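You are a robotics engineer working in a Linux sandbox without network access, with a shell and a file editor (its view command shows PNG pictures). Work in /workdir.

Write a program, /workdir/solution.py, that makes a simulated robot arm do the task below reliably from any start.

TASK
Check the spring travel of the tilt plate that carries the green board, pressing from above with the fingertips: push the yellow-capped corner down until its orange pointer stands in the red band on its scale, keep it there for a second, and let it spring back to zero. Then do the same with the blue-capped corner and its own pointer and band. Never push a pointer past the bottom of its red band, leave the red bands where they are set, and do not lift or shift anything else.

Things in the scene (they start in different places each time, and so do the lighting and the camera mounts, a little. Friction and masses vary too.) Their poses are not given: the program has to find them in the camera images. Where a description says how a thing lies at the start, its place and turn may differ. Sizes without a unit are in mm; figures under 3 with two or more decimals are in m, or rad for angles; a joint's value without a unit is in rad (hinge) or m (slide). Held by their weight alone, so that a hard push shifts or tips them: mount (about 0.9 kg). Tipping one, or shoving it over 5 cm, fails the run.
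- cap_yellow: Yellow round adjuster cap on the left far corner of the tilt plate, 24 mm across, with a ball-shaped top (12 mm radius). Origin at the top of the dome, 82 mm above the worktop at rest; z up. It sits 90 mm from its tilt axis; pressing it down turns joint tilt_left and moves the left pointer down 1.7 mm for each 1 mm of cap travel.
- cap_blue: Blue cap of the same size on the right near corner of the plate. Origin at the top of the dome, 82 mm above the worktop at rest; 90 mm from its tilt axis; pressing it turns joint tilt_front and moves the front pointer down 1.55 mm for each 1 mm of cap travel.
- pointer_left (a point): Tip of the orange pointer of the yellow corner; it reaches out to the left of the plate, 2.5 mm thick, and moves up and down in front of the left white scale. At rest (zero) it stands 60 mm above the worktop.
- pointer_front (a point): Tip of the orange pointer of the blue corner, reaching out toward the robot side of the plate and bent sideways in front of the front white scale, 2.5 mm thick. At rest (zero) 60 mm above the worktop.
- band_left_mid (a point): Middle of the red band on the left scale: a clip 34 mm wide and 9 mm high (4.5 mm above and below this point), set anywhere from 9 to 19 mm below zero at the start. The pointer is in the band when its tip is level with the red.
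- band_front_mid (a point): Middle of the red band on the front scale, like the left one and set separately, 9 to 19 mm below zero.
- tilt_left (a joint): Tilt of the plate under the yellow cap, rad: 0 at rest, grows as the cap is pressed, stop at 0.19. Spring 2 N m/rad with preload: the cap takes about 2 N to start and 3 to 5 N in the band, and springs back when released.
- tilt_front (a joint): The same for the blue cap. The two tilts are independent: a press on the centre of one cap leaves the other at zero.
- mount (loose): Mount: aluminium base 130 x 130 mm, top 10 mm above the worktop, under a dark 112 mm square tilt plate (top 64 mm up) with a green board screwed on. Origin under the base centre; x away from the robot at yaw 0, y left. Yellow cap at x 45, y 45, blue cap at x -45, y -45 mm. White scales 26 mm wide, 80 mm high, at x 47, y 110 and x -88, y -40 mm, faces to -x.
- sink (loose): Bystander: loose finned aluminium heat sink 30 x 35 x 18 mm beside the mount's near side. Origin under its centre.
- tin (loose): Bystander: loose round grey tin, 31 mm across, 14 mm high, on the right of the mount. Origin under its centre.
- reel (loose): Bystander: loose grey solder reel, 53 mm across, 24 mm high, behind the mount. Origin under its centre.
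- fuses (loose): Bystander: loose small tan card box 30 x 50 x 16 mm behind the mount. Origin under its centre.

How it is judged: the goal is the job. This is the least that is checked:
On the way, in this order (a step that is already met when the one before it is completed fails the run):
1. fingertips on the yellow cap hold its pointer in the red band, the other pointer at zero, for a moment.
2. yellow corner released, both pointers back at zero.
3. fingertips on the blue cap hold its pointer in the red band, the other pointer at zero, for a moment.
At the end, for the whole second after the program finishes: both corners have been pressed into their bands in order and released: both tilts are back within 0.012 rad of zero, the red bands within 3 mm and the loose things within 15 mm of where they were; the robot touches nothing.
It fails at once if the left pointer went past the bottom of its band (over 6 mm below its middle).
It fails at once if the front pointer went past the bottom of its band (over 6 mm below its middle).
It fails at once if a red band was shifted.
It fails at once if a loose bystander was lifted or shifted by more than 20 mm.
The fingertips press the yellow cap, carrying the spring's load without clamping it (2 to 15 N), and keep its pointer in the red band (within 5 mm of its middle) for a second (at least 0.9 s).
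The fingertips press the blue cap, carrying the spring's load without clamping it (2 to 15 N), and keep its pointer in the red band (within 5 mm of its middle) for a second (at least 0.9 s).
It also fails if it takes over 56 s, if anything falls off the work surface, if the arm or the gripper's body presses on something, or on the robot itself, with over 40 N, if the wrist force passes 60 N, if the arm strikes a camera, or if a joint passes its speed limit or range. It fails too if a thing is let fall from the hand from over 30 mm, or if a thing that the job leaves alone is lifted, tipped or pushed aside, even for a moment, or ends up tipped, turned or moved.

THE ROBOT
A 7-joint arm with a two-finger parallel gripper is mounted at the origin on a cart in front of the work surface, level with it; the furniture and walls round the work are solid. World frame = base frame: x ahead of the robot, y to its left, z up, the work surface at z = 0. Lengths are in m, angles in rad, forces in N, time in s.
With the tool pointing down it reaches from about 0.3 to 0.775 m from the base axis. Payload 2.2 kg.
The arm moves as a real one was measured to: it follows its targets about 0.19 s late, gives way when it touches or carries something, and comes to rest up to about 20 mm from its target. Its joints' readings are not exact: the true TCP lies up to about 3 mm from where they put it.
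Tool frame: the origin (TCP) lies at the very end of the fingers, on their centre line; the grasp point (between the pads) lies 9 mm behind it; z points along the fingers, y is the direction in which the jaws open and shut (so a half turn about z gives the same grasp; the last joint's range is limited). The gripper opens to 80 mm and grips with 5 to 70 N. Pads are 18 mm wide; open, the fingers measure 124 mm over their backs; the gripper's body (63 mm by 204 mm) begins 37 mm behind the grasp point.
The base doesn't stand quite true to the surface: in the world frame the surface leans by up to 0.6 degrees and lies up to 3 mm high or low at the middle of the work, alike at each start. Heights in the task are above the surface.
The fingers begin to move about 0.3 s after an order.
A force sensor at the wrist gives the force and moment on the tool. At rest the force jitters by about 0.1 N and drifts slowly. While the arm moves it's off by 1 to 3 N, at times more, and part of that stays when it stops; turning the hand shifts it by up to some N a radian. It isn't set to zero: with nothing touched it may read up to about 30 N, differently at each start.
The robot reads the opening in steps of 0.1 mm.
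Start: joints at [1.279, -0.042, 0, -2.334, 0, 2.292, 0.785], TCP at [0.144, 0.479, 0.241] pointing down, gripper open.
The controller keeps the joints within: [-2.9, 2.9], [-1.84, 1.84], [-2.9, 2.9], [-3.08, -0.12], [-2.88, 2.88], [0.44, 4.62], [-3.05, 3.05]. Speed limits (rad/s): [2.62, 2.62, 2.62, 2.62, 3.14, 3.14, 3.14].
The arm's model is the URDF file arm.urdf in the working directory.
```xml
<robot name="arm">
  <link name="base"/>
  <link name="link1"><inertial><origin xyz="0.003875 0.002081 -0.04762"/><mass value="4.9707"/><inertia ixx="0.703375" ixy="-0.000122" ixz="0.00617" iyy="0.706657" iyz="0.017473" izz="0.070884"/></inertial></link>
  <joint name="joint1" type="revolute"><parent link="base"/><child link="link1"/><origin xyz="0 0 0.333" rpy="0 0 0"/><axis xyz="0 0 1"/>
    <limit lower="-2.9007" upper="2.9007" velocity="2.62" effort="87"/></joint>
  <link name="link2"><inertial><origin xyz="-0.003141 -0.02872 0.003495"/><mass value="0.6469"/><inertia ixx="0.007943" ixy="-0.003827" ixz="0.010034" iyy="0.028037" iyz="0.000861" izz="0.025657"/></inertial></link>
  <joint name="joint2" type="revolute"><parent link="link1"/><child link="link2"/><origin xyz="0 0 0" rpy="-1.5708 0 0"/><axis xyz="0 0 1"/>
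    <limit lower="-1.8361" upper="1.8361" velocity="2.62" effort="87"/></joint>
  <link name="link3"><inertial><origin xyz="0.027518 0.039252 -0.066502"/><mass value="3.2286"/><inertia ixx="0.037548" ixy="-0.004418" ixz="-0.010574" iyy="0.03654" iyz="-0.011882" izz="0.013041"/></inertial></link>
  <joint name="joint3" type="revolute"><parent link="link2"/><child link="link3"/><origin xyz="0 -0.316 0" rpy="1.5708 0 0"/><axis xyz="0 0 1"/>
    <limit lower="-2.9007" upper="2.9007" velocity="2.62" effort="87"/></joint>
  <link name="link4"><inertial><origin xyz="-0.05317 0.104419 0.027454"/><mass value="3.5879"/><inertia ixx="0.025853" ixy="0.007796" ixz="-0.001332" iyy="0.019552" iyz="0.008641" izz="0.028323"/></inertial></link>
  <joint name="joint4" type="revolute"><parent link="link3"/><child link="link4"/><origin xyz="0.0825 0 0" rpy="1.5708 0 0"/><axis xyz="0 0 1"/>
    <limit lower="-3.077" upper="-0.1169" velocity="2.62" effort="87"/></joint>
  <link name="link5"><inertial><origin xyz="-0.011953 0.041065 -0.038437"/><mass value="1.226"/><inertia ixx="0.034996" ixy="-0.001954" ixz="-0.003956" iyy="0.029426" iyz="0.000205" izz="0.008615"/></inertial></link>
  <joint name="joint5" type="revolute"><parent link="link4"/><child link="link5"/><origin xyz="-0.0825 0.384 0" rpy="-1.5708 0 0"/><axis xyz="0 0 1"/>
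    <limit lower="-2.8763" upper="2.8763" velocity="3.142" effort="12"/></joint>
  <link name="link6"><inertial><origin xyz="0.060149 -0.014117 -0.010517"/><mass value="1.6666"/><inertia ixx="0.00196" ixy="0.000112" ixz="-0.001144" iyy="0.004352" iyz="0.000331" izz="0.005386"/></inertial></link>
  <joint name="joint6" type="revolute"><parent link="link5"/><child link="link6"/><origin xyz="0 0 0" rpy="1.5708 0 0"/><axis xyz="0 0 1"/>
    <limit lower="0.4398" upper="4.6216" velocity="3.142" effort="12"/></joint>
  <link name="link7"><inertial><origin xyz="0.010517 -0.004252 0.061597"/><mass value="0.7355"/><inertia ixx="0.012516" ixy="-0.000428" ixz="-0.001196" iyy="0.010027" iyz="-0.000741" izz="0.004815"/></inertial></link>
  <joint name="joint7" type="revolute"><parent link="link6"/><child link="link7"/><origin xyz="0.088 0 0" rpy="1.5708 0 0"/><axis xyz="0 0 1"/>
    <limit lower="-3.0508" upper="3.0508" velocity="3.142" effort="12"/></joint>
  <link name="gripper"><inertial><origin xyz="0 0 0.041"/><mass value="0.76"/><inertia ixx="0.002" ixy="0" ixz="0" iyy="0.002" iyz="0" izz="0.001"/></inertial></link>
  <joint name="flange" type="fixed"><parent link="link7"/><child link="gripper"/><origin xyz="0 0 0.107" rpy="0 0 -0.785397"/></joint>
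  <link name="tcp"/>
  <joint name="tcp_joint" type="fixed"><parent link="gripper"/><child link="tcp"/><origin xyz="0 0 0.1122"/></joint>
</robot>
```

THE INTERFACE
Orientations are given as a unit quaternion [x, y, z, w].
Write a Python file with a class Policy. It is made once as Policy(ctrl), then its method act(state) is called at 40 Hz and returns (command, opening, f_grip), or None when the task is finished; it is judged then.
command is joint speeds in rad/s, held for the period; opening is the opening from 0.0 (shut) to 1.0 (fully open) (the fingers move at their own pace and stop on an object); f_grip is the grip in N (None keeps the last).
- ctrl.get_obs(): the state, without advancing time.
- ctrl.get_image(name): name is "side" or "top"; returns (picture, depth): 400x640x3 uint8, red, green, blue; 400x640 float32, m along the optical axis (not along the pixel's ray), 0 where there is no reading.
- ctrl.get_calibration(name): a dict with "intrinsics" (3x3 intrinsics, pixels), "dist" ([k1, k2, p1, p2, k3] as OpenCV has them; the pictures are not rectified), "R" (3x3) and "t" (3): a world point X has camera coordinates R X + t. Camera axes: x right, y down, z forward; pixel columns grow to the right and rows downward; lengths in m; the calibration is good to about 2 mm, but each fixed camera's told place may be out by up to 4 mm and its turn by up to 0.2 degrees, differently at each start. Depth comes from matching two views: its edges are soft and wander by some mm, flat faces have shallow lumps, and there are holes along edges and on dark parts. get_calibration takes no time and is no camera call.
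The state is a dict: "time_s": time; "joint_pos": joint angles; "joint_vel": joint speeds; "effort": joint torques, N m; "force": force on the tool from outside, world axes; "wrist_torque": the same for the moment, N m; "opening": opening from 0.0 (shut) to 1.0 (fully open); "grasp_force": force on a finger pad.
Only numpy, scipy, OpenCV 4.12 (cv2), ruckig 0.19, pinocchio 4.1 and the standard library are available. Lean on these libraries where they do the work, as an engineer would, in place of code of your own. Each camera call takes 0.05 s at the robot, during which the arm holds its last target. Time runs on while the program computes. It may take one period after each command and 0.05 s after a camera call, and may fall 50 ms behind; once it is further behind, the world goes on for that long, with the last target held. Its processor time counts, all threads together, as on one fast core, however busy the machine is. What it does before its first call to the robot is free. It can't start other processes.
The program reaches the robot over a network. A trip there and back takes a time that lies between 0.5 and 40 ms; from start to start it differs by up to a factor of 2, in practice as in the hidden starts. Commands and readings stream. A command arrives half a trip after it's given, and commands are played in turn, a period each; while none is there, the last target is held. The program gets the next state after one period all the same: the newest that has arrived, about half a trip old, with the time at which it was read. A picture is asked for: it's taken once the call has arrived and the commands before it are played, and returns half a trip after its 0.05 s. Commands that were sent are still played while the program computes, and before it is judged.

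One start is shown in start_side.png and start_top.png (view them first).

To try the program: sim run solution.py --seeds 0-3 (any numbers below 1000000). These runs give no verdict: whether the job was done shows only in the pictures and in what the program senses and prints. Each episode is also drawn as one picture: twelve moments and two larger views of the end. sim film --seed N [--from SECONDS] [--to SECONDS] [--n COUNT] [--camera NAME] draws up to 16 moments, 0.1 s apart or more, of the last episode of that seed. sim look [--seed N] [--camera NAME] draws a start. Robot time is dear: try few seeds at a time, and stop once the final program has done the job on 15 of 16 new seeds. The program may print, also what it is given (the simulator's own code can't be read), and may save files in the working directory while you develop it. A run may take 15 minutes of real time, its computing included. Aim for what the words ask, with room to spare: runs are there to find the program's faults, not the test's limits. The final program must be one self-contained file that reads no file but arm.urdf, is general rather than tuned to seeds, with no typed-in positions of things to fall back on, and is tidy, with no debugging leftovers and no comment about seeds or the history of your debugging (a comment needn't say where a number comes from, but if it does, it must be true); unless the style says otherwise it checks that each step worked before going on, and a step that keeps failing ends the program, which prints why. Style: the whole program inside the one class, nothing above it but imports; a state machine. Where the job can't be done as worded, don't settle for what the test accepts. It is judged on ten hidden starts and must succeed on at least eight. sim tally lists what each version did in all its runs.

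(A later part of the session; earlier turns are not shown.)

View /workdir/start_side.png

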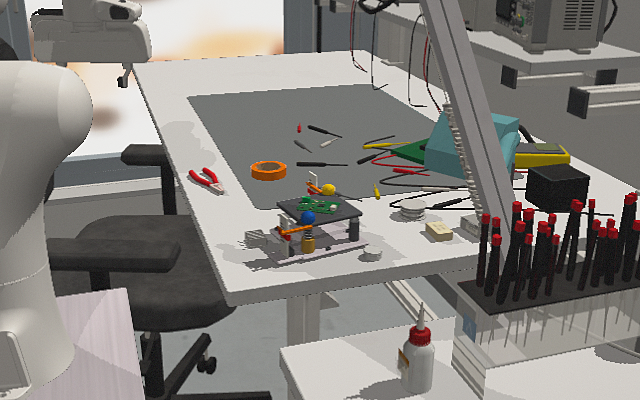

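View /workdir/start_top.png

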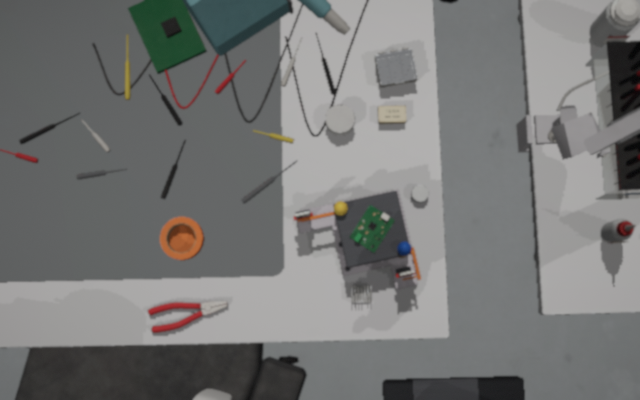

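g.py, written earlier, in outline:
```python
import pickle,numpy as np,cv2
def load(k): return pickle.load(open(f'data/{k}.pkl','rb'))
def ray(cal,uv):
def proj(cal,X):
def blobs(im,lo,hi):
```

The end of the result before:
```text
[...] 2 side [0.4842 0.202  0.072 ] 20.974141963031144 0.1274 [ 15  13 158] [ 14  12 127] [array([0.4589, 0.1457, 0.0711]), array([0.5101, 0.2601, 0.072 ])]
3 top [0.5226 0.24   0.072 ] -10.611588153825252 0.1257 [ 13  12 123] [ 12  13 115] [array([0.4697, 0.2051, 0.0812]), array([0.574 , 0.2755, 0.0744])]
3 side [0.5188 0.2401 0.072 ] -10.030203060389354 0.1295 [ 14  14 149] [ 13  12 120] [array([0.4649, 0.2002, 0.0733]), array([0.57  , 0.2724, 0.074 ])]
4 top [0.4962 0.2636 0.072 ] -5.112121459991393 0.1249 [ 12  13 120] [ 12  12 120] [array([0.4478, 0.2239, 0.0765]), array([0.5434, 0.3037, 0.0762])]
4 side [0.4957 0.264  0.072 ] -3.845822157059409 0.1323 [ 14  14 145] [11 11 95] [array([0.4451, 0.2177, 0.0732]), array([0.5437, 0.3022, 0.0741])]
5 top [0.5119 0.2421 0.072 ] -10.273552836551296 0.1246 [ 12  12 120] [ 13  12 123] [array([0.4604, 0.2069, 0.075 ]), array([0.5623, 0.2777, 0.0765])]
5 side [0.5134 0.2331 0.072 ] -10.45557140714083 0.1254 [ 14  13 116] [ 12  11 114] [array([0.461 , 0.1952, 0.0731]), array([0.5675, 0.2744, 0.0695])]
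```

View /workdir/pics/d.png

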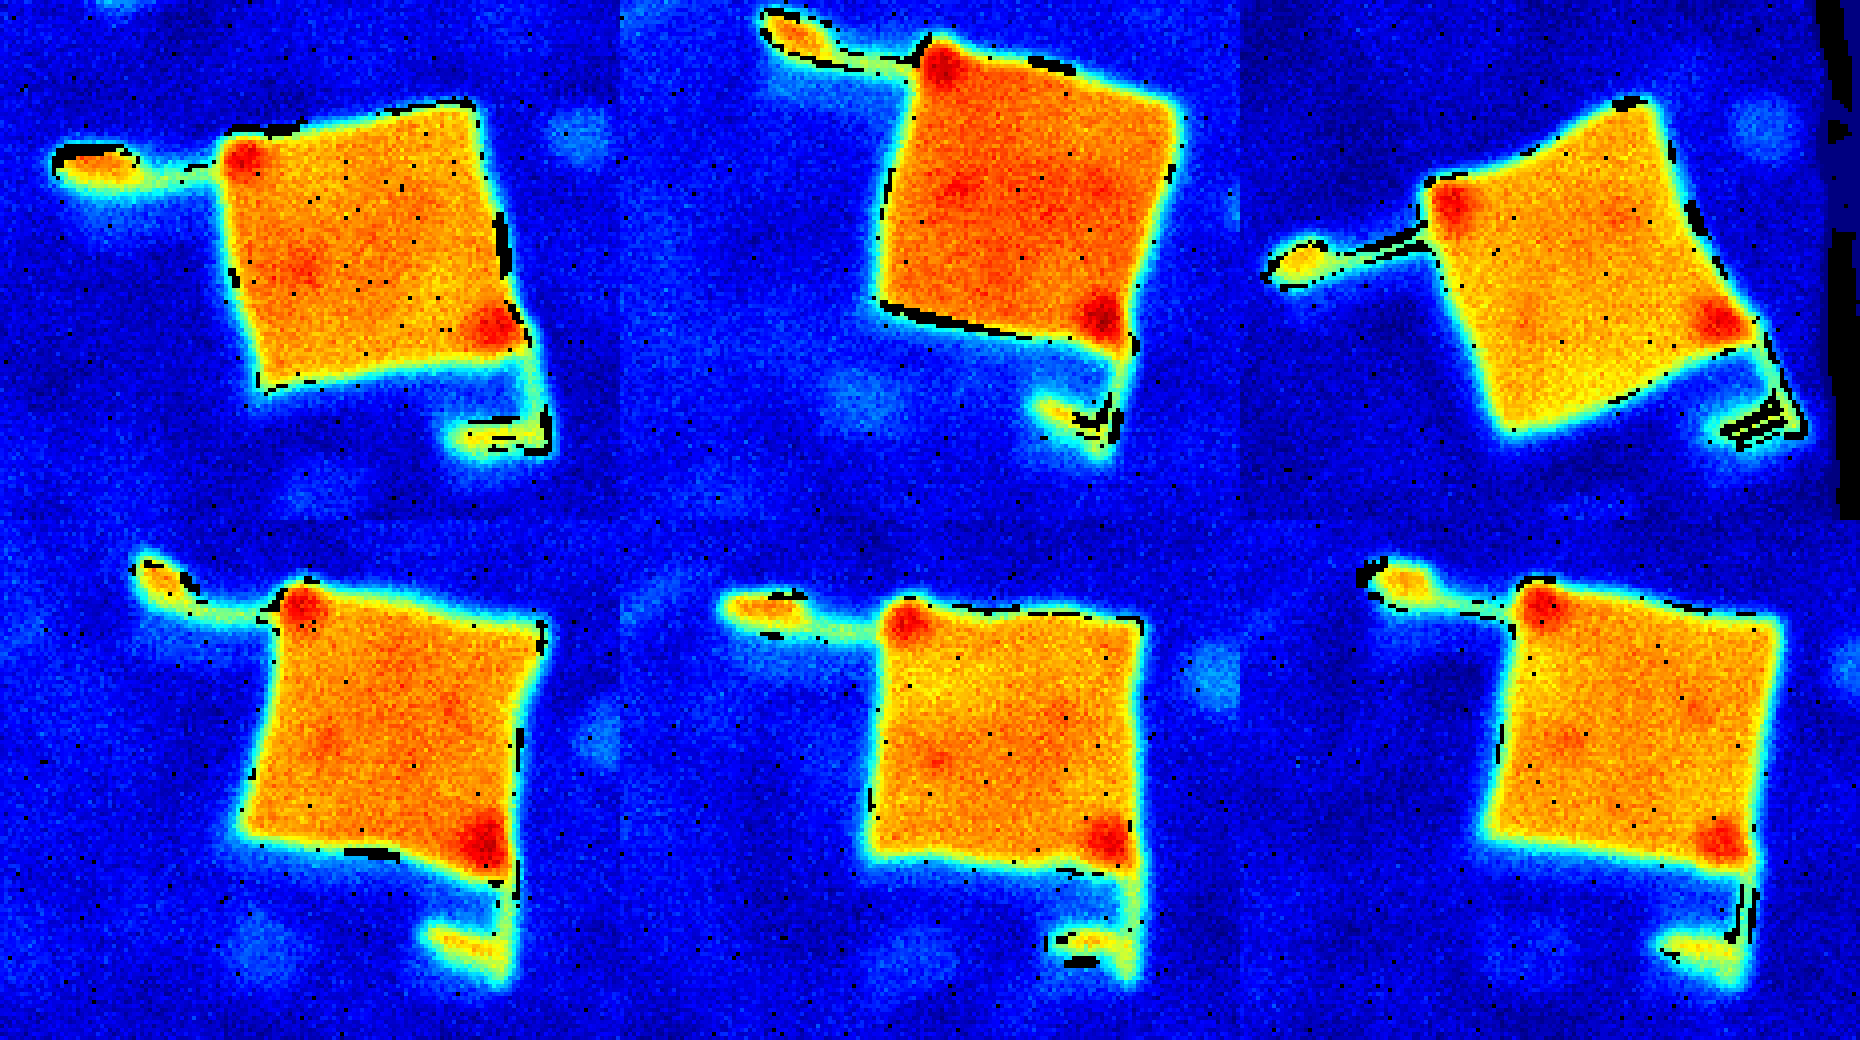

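```bash
cd /workdir; mkdir -p exp; cat > e1.py <<'E'
import numpy as np, pickle, os, cv2, pinocchio as pin
def ray(cal,uv):
    p=cv2.undistortPoints(np.array(uv,float).reshape(-1,1,2),cal['intrinsics'],cal['dist']).reshape(-1,2)
    return -cal['R'].T@cal['t'], np.c_[p,np.ones(len(p))]@cal['R']
def blobs(im,lo,hi):
    h=cv2.cvtColor(im,cv2.COLOR_RGB2HSV); m=cv2.inRange(h,lo,hi)
    n,l,s,c=cv2.connectedComponentsWithStats(m)
    return [(c[i],s[i]) for i in range(1,n) if s[i,4]>50]
class Policy:
    def __init__(s, ctrl):
        s.c=ctrl; s.m=pin.buildModelFromUrdf('arm.urdf'); s.d=s.m.createData(); s.f=s.m.getFrameId('tcp'); s.g=s.run(); s.log=[]; s.ims=[]
    def fk(s,q):
        pin.framesForwardKinematics(s.m,s.d,q); return s.d.oMf[s.f].copy()
    def ik(s,p,R,q):
        q=q.copy()
        for _ in range(20):
            T=s.fk(q); e=np.r_[p-T.translation,pin.log3(R@T.rotation.T)]
            if np.abs(e).max()<1e-6: break
            J=pin.computeFrameJacobian(s.m,s.d,q,s.f,pin.LOCAL_WORLD_ALIGNED); q+=np.linalg.pinv(J)@e
        return q
    def act(s,st):
        s.st=st
        try: v=next(s.g)
        except StopIteration:
            pickle.dump(dict(log=s.log,ims=s.ims,cal={n:s.c.get_calibration(n) for n in('side','top')},caps=s.caps),open(f'exp/e1_{s.caps[0][0]:.4f}.pkl','wb')); return None
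        s.log.append(dict(st,qt=s.qt.copy(),p=s.fk(st['joint_pos']).translation,pt=s.fk(s.qt).translation)); s.qt+=v/40
        return v,0.0,20.
    def snap(s,tag,names=('side',)):
        for n in names: s.ims.append((tag,n,s.c.get_image(n),s.c.get_obs()))
    def Rz(s,a): return pin.rpy.rpyToMatrix(np.pi,0,a)
    def move(s,p,a,T):
        p0,a0=s.p,s.a; n=int(T*40)
        for i in range(1,n+1):
            u=i/n; u=u**3*(10-15*u+6*u*u)
            yield (s.ik(p0+(p-p0)*u,s.Rz(a0+(a-a0)*u),s.qt)-s.qt)*40
        s.p,s.a=p,a
    def wait(s,T):
        for i in range(int(T*40)): yield np.zeros(7)
    def fix(s,goal,a):
        for i in range(3):
            e=goal-s.fk(s.st['joint_pos']).translation; print('err',(e*1e3).round(2))
            yield from s.move(s.p+e,a,.4); yield from s.wait(.5)
    def run(s):
        s.qt=s.st['joint_pos'].copy(); T=s.fk(s.qt); s.p=T.translation; s.a=np.arctan2(T.rotation[1,0],T.rotation[0,0])
        s.snap('start',('side','side','top')); im=s.ims[-1][2][0]; cal=s.c.get_calibration('top')
        def w(b):
            o,r=ray(cal,b[0]); return o+r[0]*(0.072-o[2])/r[0,2]
        B=blobs(im,(100,140,40),(125,255,255)); Y=blobs(im,(22,120,100),(35,255,255))
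        best=min(((abs(np.linalg.norm(w(b)-w(y))-.1273)+abs(y[1][2]-y[1][3])*.002,i,j) for i,b in enumerate(B) for j,y in enumerate(Y)))
        wb,wy=w(B[best[1]]),w(Y[best[2]]); s.caps=(wy,wb)
        o=-s.c.get_calibration('side')['R'].T@s.c.get_calibration('side')['t']
        a=np.arctan2(*(wy-o)[1::-1])-np.pi/2
        up=np.array([0,0,1.])
        yield from s.move(wy+.06*up,a+np.pi/2,3); yield from s.wait(.6); s.snap('h90',('side','top'))
        yield from s.move(wy+.06*up,a,1.5); yield from s.wait(.6); s.snap('h0',('side','top'))
        for c,nm in((wy,'y'),(wb,'b')):
            yield from s.move(s.p*[0,0,1]+c*[1,1,0],a,1.2)
            yield from s.move(c+.03*up,a,1); yield from s.wait(.5)
            yield from s.fix(c+.025*up,a); s.snap(nm+'hover',('side','top'))
            f0=s.st['force'][2]; z0=None
            for i in range(300):
                s.p=s.p-up*.005/40
                yield (s.ik(s.p,s.Rz(a),s.qt)-s.qt)*40
                z=s.fk(s.st['joint_pos']).translation[2]
                if z0 is None and s.st['force'][2]-f0>1.8: z0=z; print('contact',z); s.snap(nm+'contact')
                if z0 is not None and z0-z>.0045: break
            yield from s.wait(.6); s.snap(nm+'press',('side','side')); yield from s.wait(.6)
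            yield from s.move(s.p+up*.04,a,1.2); yield from s.wait(.3); s.snap(nm+'rel')
E
sim run e1.py --seeds 2-3; ls exp pics
```

```text
seed 2: ran (34.83 s, 0.05 s of it while the program computed)
  peaks (forces smoothed over 0.04 s; joint_speed as a share of its limit): {'wrist_N': 4.85, 'joint_speed': 0.56}
  printed:
    err [ 4.95  3.46 -5.17]
    err [ 0.71 -0.51 -0.2 ]
    err [-0.07  0.06 -0.52]
    contact 0.08100668879048617
    err [-1.83 -0.65 -4.35]
    err [ 0.87  0.51 -1.61]
    err [ 1.14 -0.05 -0.82]
    contact 0.07978805224748867
seed 3: ran (34.82 s, 0.1 s of it while the program computed)
  peaks (forces smoothed over 0.04 s; joint_speed as a share of its limit): {'wrist_N': 4.99, 'joint_speed': 0.56}
  printed:
    err [ 5.1   3.3  -5.19]
    err [ 0.59 -0.39 -0.22]
    err [-0.03  0.03 -0.5 ]
    contact 0.08091097504664518
    err [-1.86 -0.72 -4.3 ]
    err [ 0.79  0.66 -1.59]
    err [ 1.1  -0.18 -0.97]
    contact 0.07993497781955938
seed 2 drawn, picture: /workdir/pics/film_8_2.png
seed 3 drawn, picture: /workdir/pics/film_8_3.png
2 run
exp:
e1_0.5601.pkl
e1_0.5744.pkl

pics:
d.png
film_8_2.png
film_8_3.png
s.png
t.png
```

```bash
cd /workdir; cat > v2.py <<'E'
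from g import *
import glob
def plot(series,W=1500,H=220):
    out=[]
    for name,t,ys in series:
        im=np.full((H,W,3),255,np.uint8); ys=np.array(ys).reshape(len(t),-1); lo,hi=ys.min(),ys.max()+1e-9
        for s in range(int(t[0])+1,int(t[-1])+1):
            x=int((s-t[0])/(t[-1]-t[0])*W); cv2.line(im,(x,0),(x,H),(220,220,220)); cv2.putText(im,str(s),(x,H-3),0,.4,(0,0,0))
        for j in range(ys.shape[1]):
            cv2.polylines(im,[np.c_[(t-t[0])/(t[-1]-t[0])*W,(hi-ys[:,j])/(hi-lo)*(H-10)+5].astype(np.int32)],False,[(0,0,255),(0,160,0),(255,0,0),(0,0,0)][j%4])
        cv2.putText(im,f'{name} [{lo:.3f},{hi:.3f}]',(5,15),0,.5,(0,0,0)); cv2.line(im,(0,H-1),(W,H-1),(0,0,0)); out.append(im)
    return np.vstack(out)
if __name__=='__main__':
  rows=[];tops=[]
  for f in sorted(glob.glob('exp/e1*')):
    d=pickle.load(open(f,'rb')); u,v=proj(d['cal']['side'],(d['caps'][0]+d['caps'][1])/2)[0].astype(int)
    r=[]
    for tag in('h90','h0','yhover','ypress','bpress'):
        im=[x for x in d['ims'] if x[0]==tag and x[1]=='side'][0][2][0]
        r.append(cv2.resize(im[v-75:v+45,u-45:u+35],None,fx=5,fy=5,interpolation=0)[...,::-1])
    rows.append(np.hstack(r))
    tops.append(np.hstack([[x for x in d['ims'] if x[0]==tag and x[1]==n][0][2][0][...,::-1] for tag,n in(('h0','top'),('bhover','top'),('yhover','side'))]))
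  cv2.imwrite('pics/s.png',np.vstack(rows)); cv2.imwrite('pics/t.png',np.vstack(tops))
  L=d['log']; t=np.array([l['time_s'] for l in L]); m=t>10
  A=lambda k:np.array([l[k] for l in L])[m]
  cv2.imwrite('pics/p.png',plot([('z',t[m],np.c_[A('p')[:,2],A('pt')[:,2]]),('err',t[m],np.clip(A('p')-A('pt'),-.01,.01)),('F',t[m],A('force')-A('force')[0]),('M',t[m],A('wrist_torque')-A('wrist_torque')[0])]))
E
python3 v2.py
```

View /workdir/pics/s.png

View /workdir/pics/t.png

View /workdir/pics/p.png

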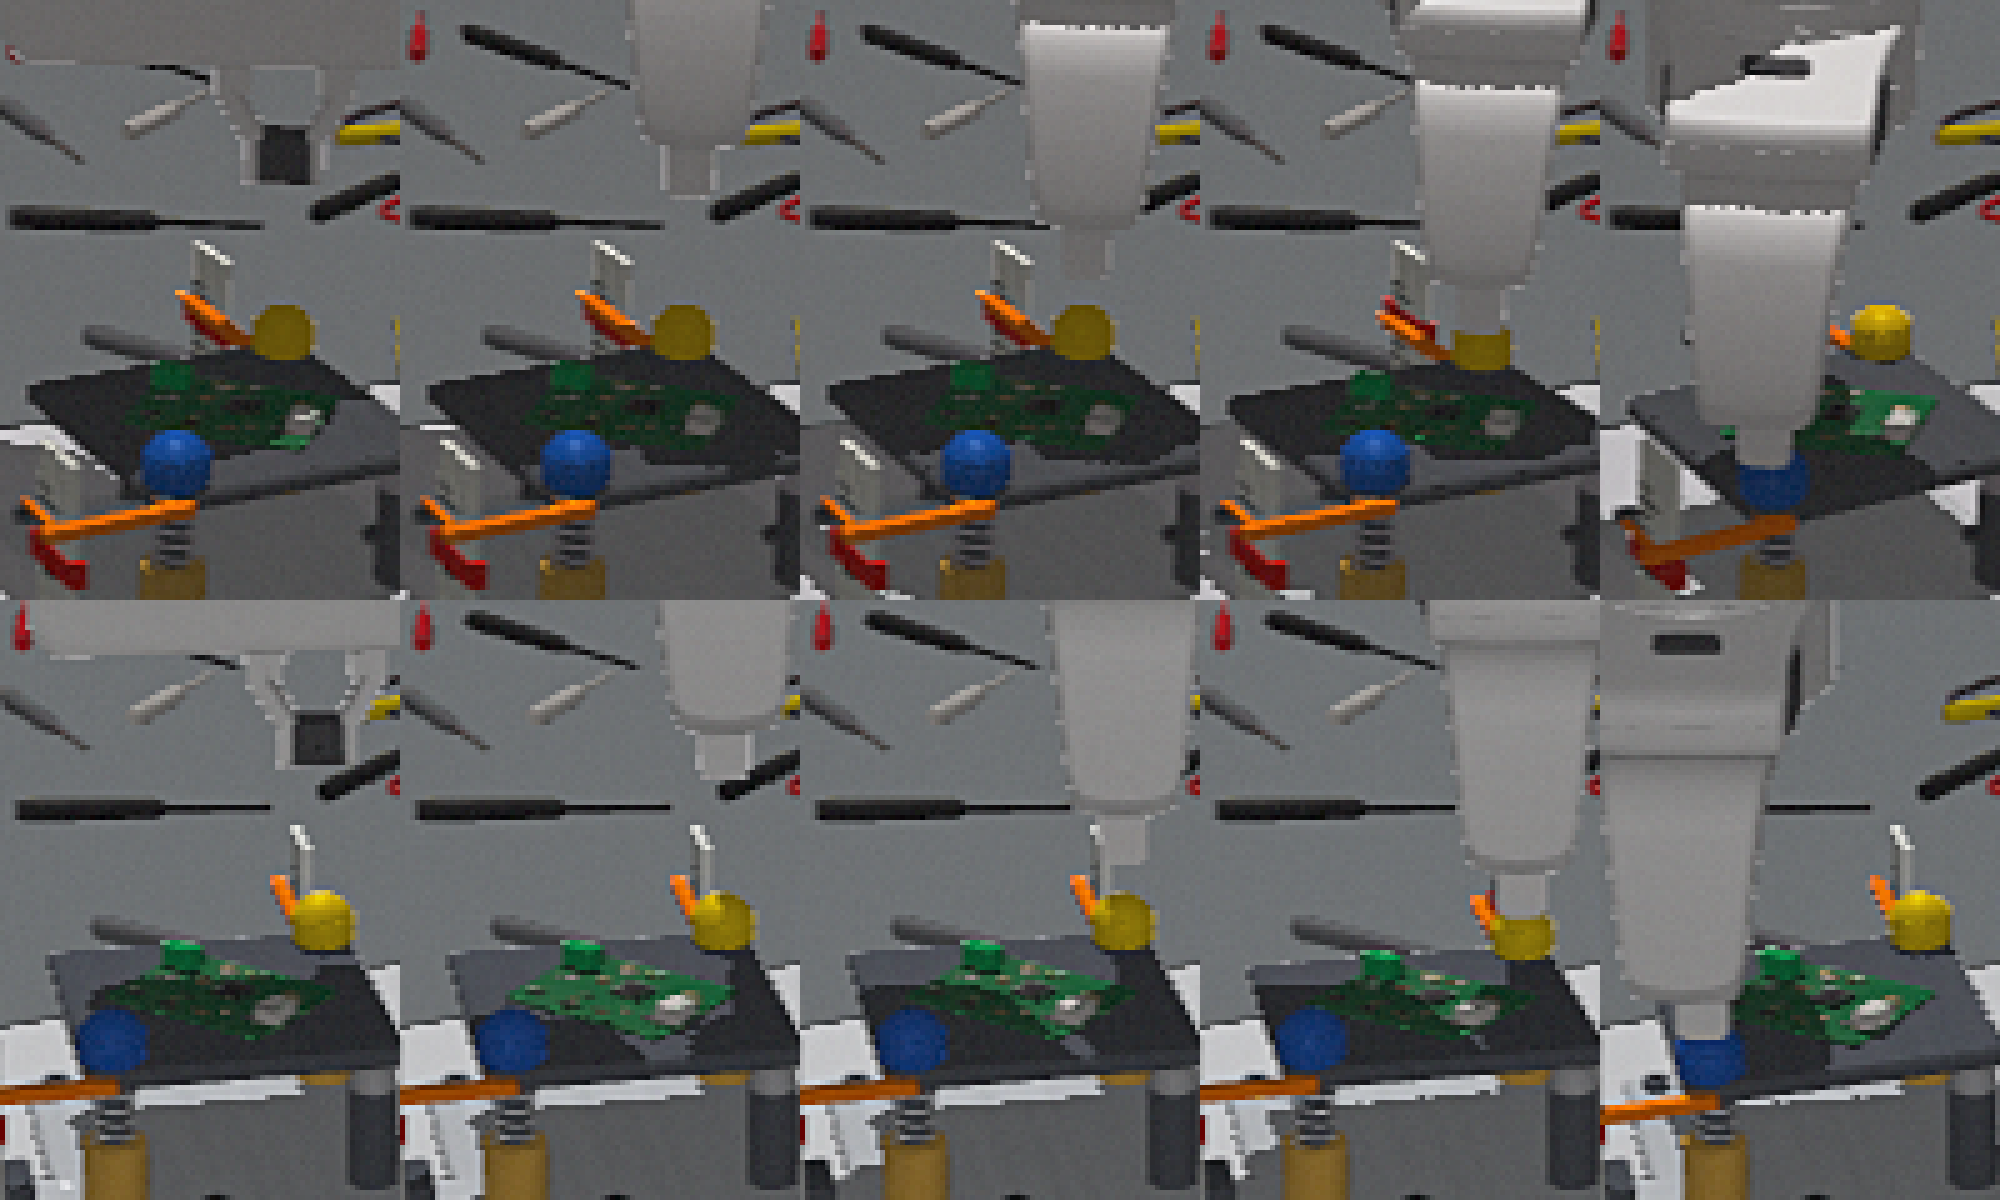

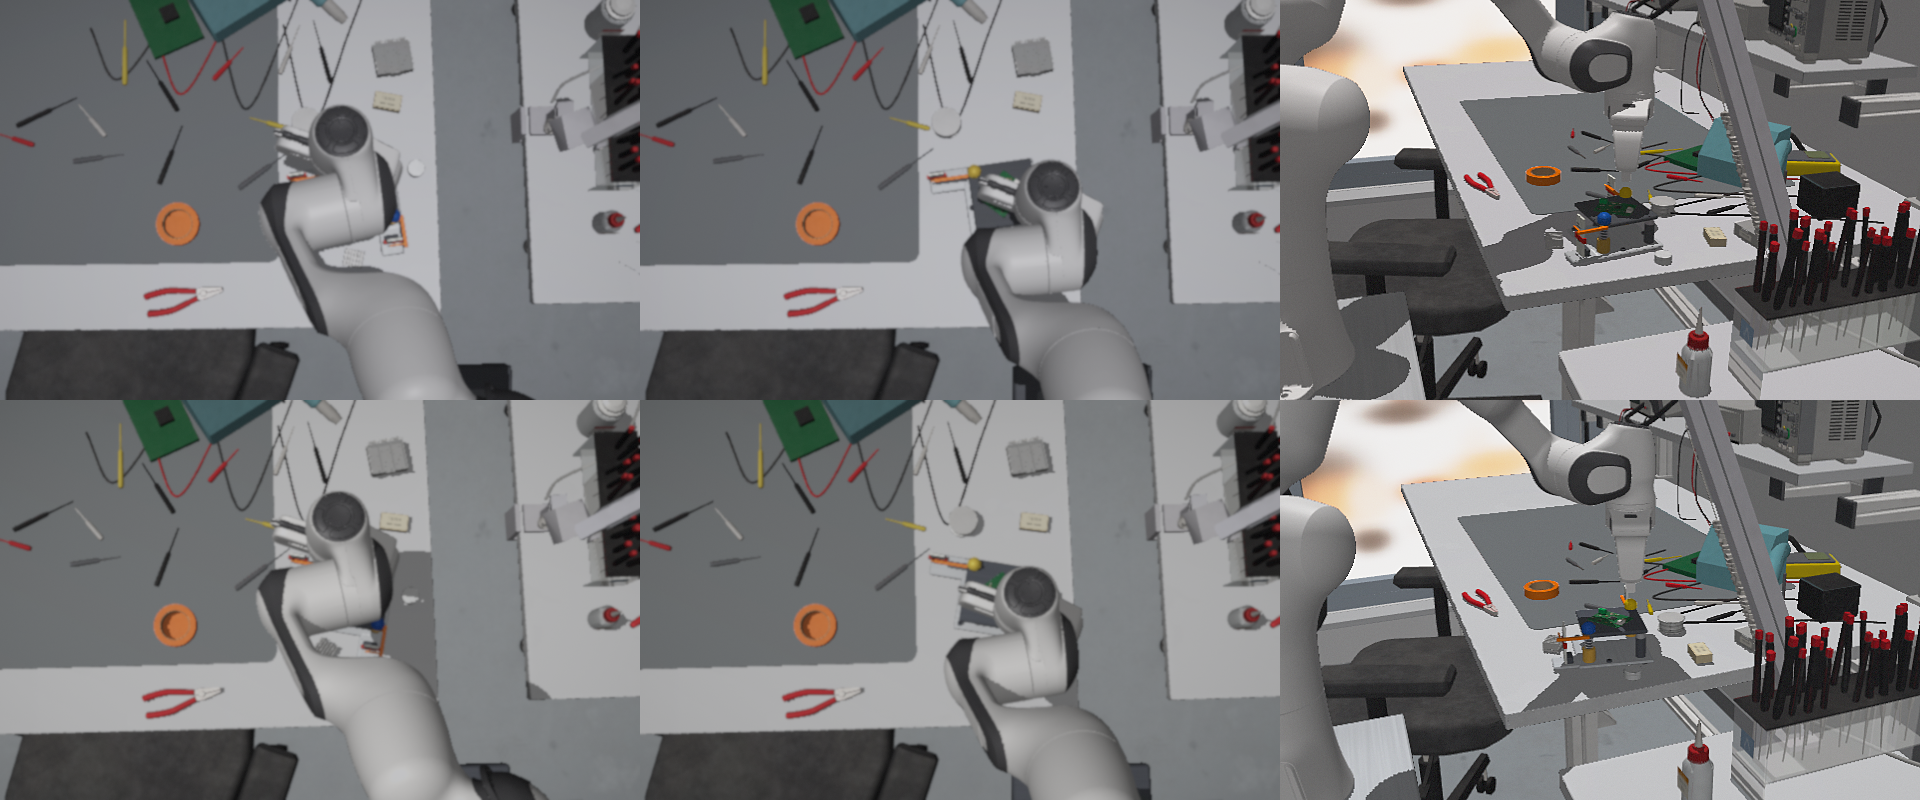

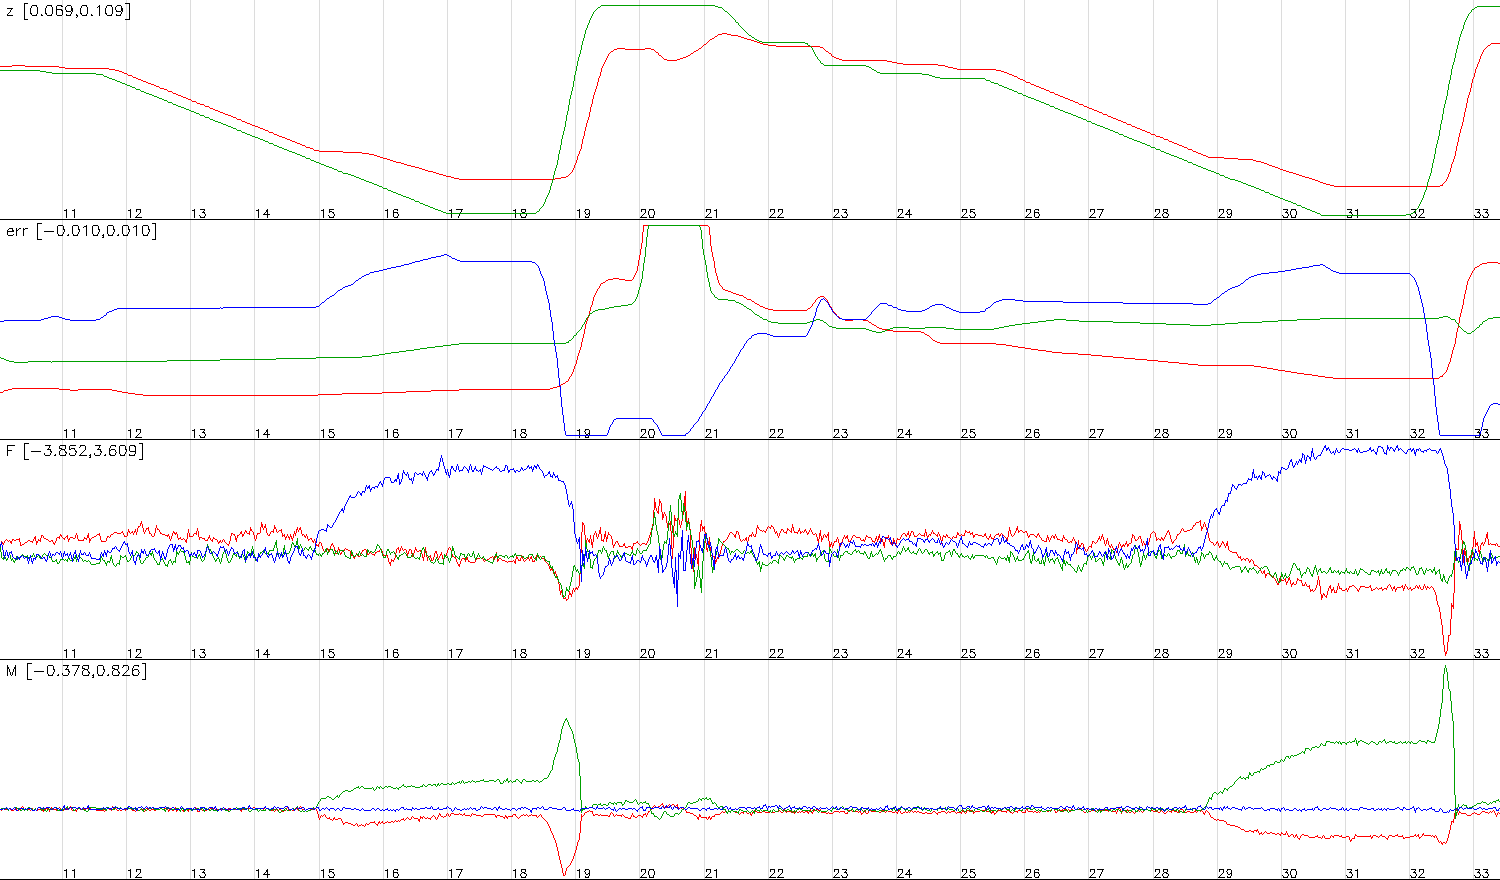

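```bash
cd /workdir; sim look --seed 6 --camera top; for s in $(seq 7 45); do sim look --seed $s --camera top >/dev/null; done; ls pics | head -8; sim tally
```

```text
picture: /workdir/pics/look_2.png
d.png
film_8_2.png
film_8_3.png
look_10.png
look_11.png
look_12.png
look_13.png
look_14.png
version 1, cap.py: 6 runs, on seeds 0-5; peak wrist force 0 N, highest fall 0 mm, largest shift of a thing to be left alone 0 mm
version 2, e1.py: 2 runs, on seeds 2-3; peak wrist force 5 N, highest fall 0 mm, largest shift of a thing to be left alone 0 mm
The program as it stands hasn't run.
```

```bash
cd /workdir; cat > y.py <<'E'
from g import *
R=[]
for i in range(2,42):
    im=cv2.imread(f'pics/look_{i}.png')[...,::-1].copy(); s=im.shape[1]/640
    if s!=1: im=cv2.resize(im,(640,400),interpolation=cv2.INTER_AREA)
    B=blobs(im,(100,140,40),(125,255,255)); Y=blobs(im,(22,120,100),(35,255,255))
    e,b,y=min(((abs(np.linalg.norm(b[0]-y[0])-75)+abs(y[1][2]-y[1][3]),tuple(b[0]),tuple(y[0])) for b in B for y in Y))
    R.append((round(np.degrees(np.arctan2(b[0]-y[0],b[1]-y[1]))-45,1),i+4,int(b[0]+y[0])//2,int(b[1]+y[1])//2,round(e,1)))
print(s)
for r in sorted(R): print(*r)
E
python3 y.py; rm pics/look_*
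```

```text
Traceback (most recent call last):
  File "/workdir/y.py", line 7, in <module>
    e,b,y=min(((abs(np.linalg.norm(b[0]-y[0])-75)+abs(y[1][2]-y[1][3]),tuple(b[0]),tuple(y[0])) for b in B for y in Y))
          ~~~^^^^^^^^^^^^^^^^^^^^^^^^^^^^^^^^^^^^^^^^^^^^^^^^^^^^^^^^^^^^^^^^^^^^^^^^^^^^^^^^^^^^^^^^^^^^^^^^^^^^^^^^^^
ValueError: min() iterable argument is empty
```

```bash
cd /workdir; sim look --seed 7 --camera top; python3 -c "
import cv2,glob
for f in glob.glob('pics/look*'): print(f,cv2.imread(f).shape)"; cp pics/look_*.png pics/t.png
```

View /workdir/pics/t.png

```text
picture: /workdir/pics/look_42.png
pics/look_42.png (400, 640, 3)
```

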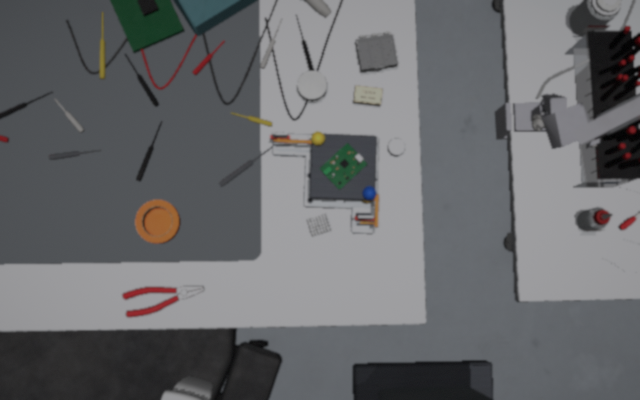

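```bash
cd /workdir; rm pics/look_*; mkdir -p looks; for s in $(seq 6 53); do for c in top side; do f=$(sim look --seed $s --camera $c | awk '{print $2}'); mv $f looks/${c}_$s.png; done; done
cat > y.py <<'E'
from g import *
R=[];C={}
def bl(im,f):
    n,l,s,c=cv2.connectedComponentsWithStats(f.astype(np.uint8)); return [(c[i],s[i]) for i in range(1,n) if s[i,4]>40]
for i in range(6,54):
    im=cv2.imread(f'looks/top_{i}.png')[...,::-1].copy(); r,g,b=im.astype(float).transpose(2,0,1); S=r+g+b+30
    B=bl(im,(b-np.maximum(r,g))/S>.1); Y=bl(im,((np.minimum(r,g)-b)/S>.13)&(g>.75*r))
    e,b,y=min(((abs(np.linalg.norm(b[0]-y[0])-75)+abs(y[1][2]-y[1][3]),tuple(b[0]),tuple(y[0])) for b in B for y in Y))
    R.append((round(np.degrees(np.arctan2(b[0]-y[0],b[1]-y[1]))-45,1),i,int(b[0]+y[0])//2,int(b[1]+y[1])//2,round(e,1),im[int(y[1]),int(y[0])],im[int(b[1]),int(b[0])]))
    im=cv2.imread(f'looks/side_{i}.png')[...,::-1].copy(); r,g,b=im.astype(float).transpose(2,0,1); S=r+g+b+30
    u,v=max(bl(im,(b-np.maximum(r,g))/S>.15),key=lambda x:x[1][4])[0].astype(int)
    C[i]=cv2.resize(im[v-50:v+30,u-40:u+55,::-1],None,fx=2.6,fy=2.6,interpolation=1); cv2.putText(C[i],f'{i} {R[-1][0]}',(3,14),0,.5,(255,255,255))
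R.sort(key=lambda r:r[0])
for r in R: print(*r)
c=[C[r[1]] for r in R]
cv2.imwrite('pics/s.png',np.vstack([np.hstack(c[i:i+8]) for i in range(0,48,8)]))
E
python3 y.py
```

View /workdir/pics/s.png

```text
-13.2 11 341 208 1.1 [179 163  72] [ 47  89 164]
-13.1 52 358 202 3.1 [199 175  83] [ 43  84 154]
-13.0 40 345 230 0.1 [176 173  88] [ 58  87 148]
-11.7 15 360 198 1.4 [177 178 100] [ 76 112 174]
-11.5 42 355 225 1.6 [167 163  90] [ 68  97 162]
-11.4 28 334 212 0.9 [173 154  71] [ 40  79 151]
-11.0 8 347 206 9.7 [175 176  83] [ 48  88 152]
-9.6 48 354 197 2.6 [177 158  70] [ 44  81 143]
-8.4 33 371 243 0.8 [179 177  81] [ 44  86 164]
-8.3 35 342 205 1.8 [170 164  89] [ 67  93 150]
-8.2 16 358 192 4.6 [178 178  81] [ 46  90 167]
-7.3 23 342 179 4.9 [169 149  66] [ 43  82 149]
-6.6 10 350 182 3.7 [188 174  89] [ 62  92 151]
-6.3 51 341 172 4.6 [167 164  74] [ 54  98 163]
-3.6 20 346 205 2.5 [162 143  63] [ 45  71 127]
-3.0 27 344 171 3.3 [166 154  66] [ 33  67 136]
-1.7 7 343 165 2.8 [159 154  68] [ 37  74 144]
-1.5 37 355 223 4.2 [166 167  74] [ 45  87 158]
-1.4 39 358 199 2.8 [181 178  85] [ 46  87 161]
-1.3 25 351 177 2.1 [174 152  80] [ 62  90 150]
0.4 45 353 190 1.9 [153 134  57] [ 37  73 138]
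0.8 13 355 169 0.9 [180 161  87] [ 62  90 148]
0.9 17 357 191 0.0 [160 145  72] [ 54  78 126]
1.0 32 354 185 30.6 [147 135  56] [ 43  86 158]
1.3 18 361 226 3.0 [177 158  73] [ 43  81 145]
1.4 36 370 220 0.9 [172 174  89] [ 60  89 153]
3.2 50 368 204 3.0 [191 173  81] [ 50  87 157]
3.6 31 353 204 1.9 [172 162  76] [ 44  83 153]
4.5 47 358 221 0.0 [162 149  68] [ 40  77 146]
5.1 53 377 189 1.9 [170 149  66] [ 37  73 140]
5.4 24 369 172 6.9 [166 165  73] [ 52  92 162]
6.0 29 364 217 2.3 [182 164  74] [ 38  72 138]
6.4 19 341 201 2.1 [165 145  73] [ 44  72 131]
7.3 30 368 207 3.2 [170 154  73] [ 35  66 130]
9.9 38 356 207 1.3 [164 163  82] [ 57  90 153]
10.2 22 349 224 9.2 [180 177  81] [ 58 103 177]
10.4 46 366 184 0.6 [167 164  73] [ 40  79 151]
10.9 21 355 248 1.2 [169 154  81] [ 46  78 139]
12.8 26 356 231 0.8 [172 171  88] [ 61  90 150]
13.7 6 355 180 1.8 [160 158  82] [ 62  88 150]
14.4 49 368 216 1.5 [157 146  73] [ 47  73 130]
18.8 43 359 161 4.0 [176 173  78] [ 48  87 154]
19.0 41 348 216 1.8 [174 158  94] [ 58  88 150]
19.3 9 374 188 2.9 [173 155  69] [ 48  86 153]
19.7 12 342 211 3.0 [176 173  79] [ 40  79 150]
19.7 14 370 200 0.4 [190 167  81] [ 44  85 153]
22.5 44 366 235 2.2 [168 146  63] [ 30  62 120]
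22.6 34 351 224 0.1 [172 167  91] [ 73 100 161]
```

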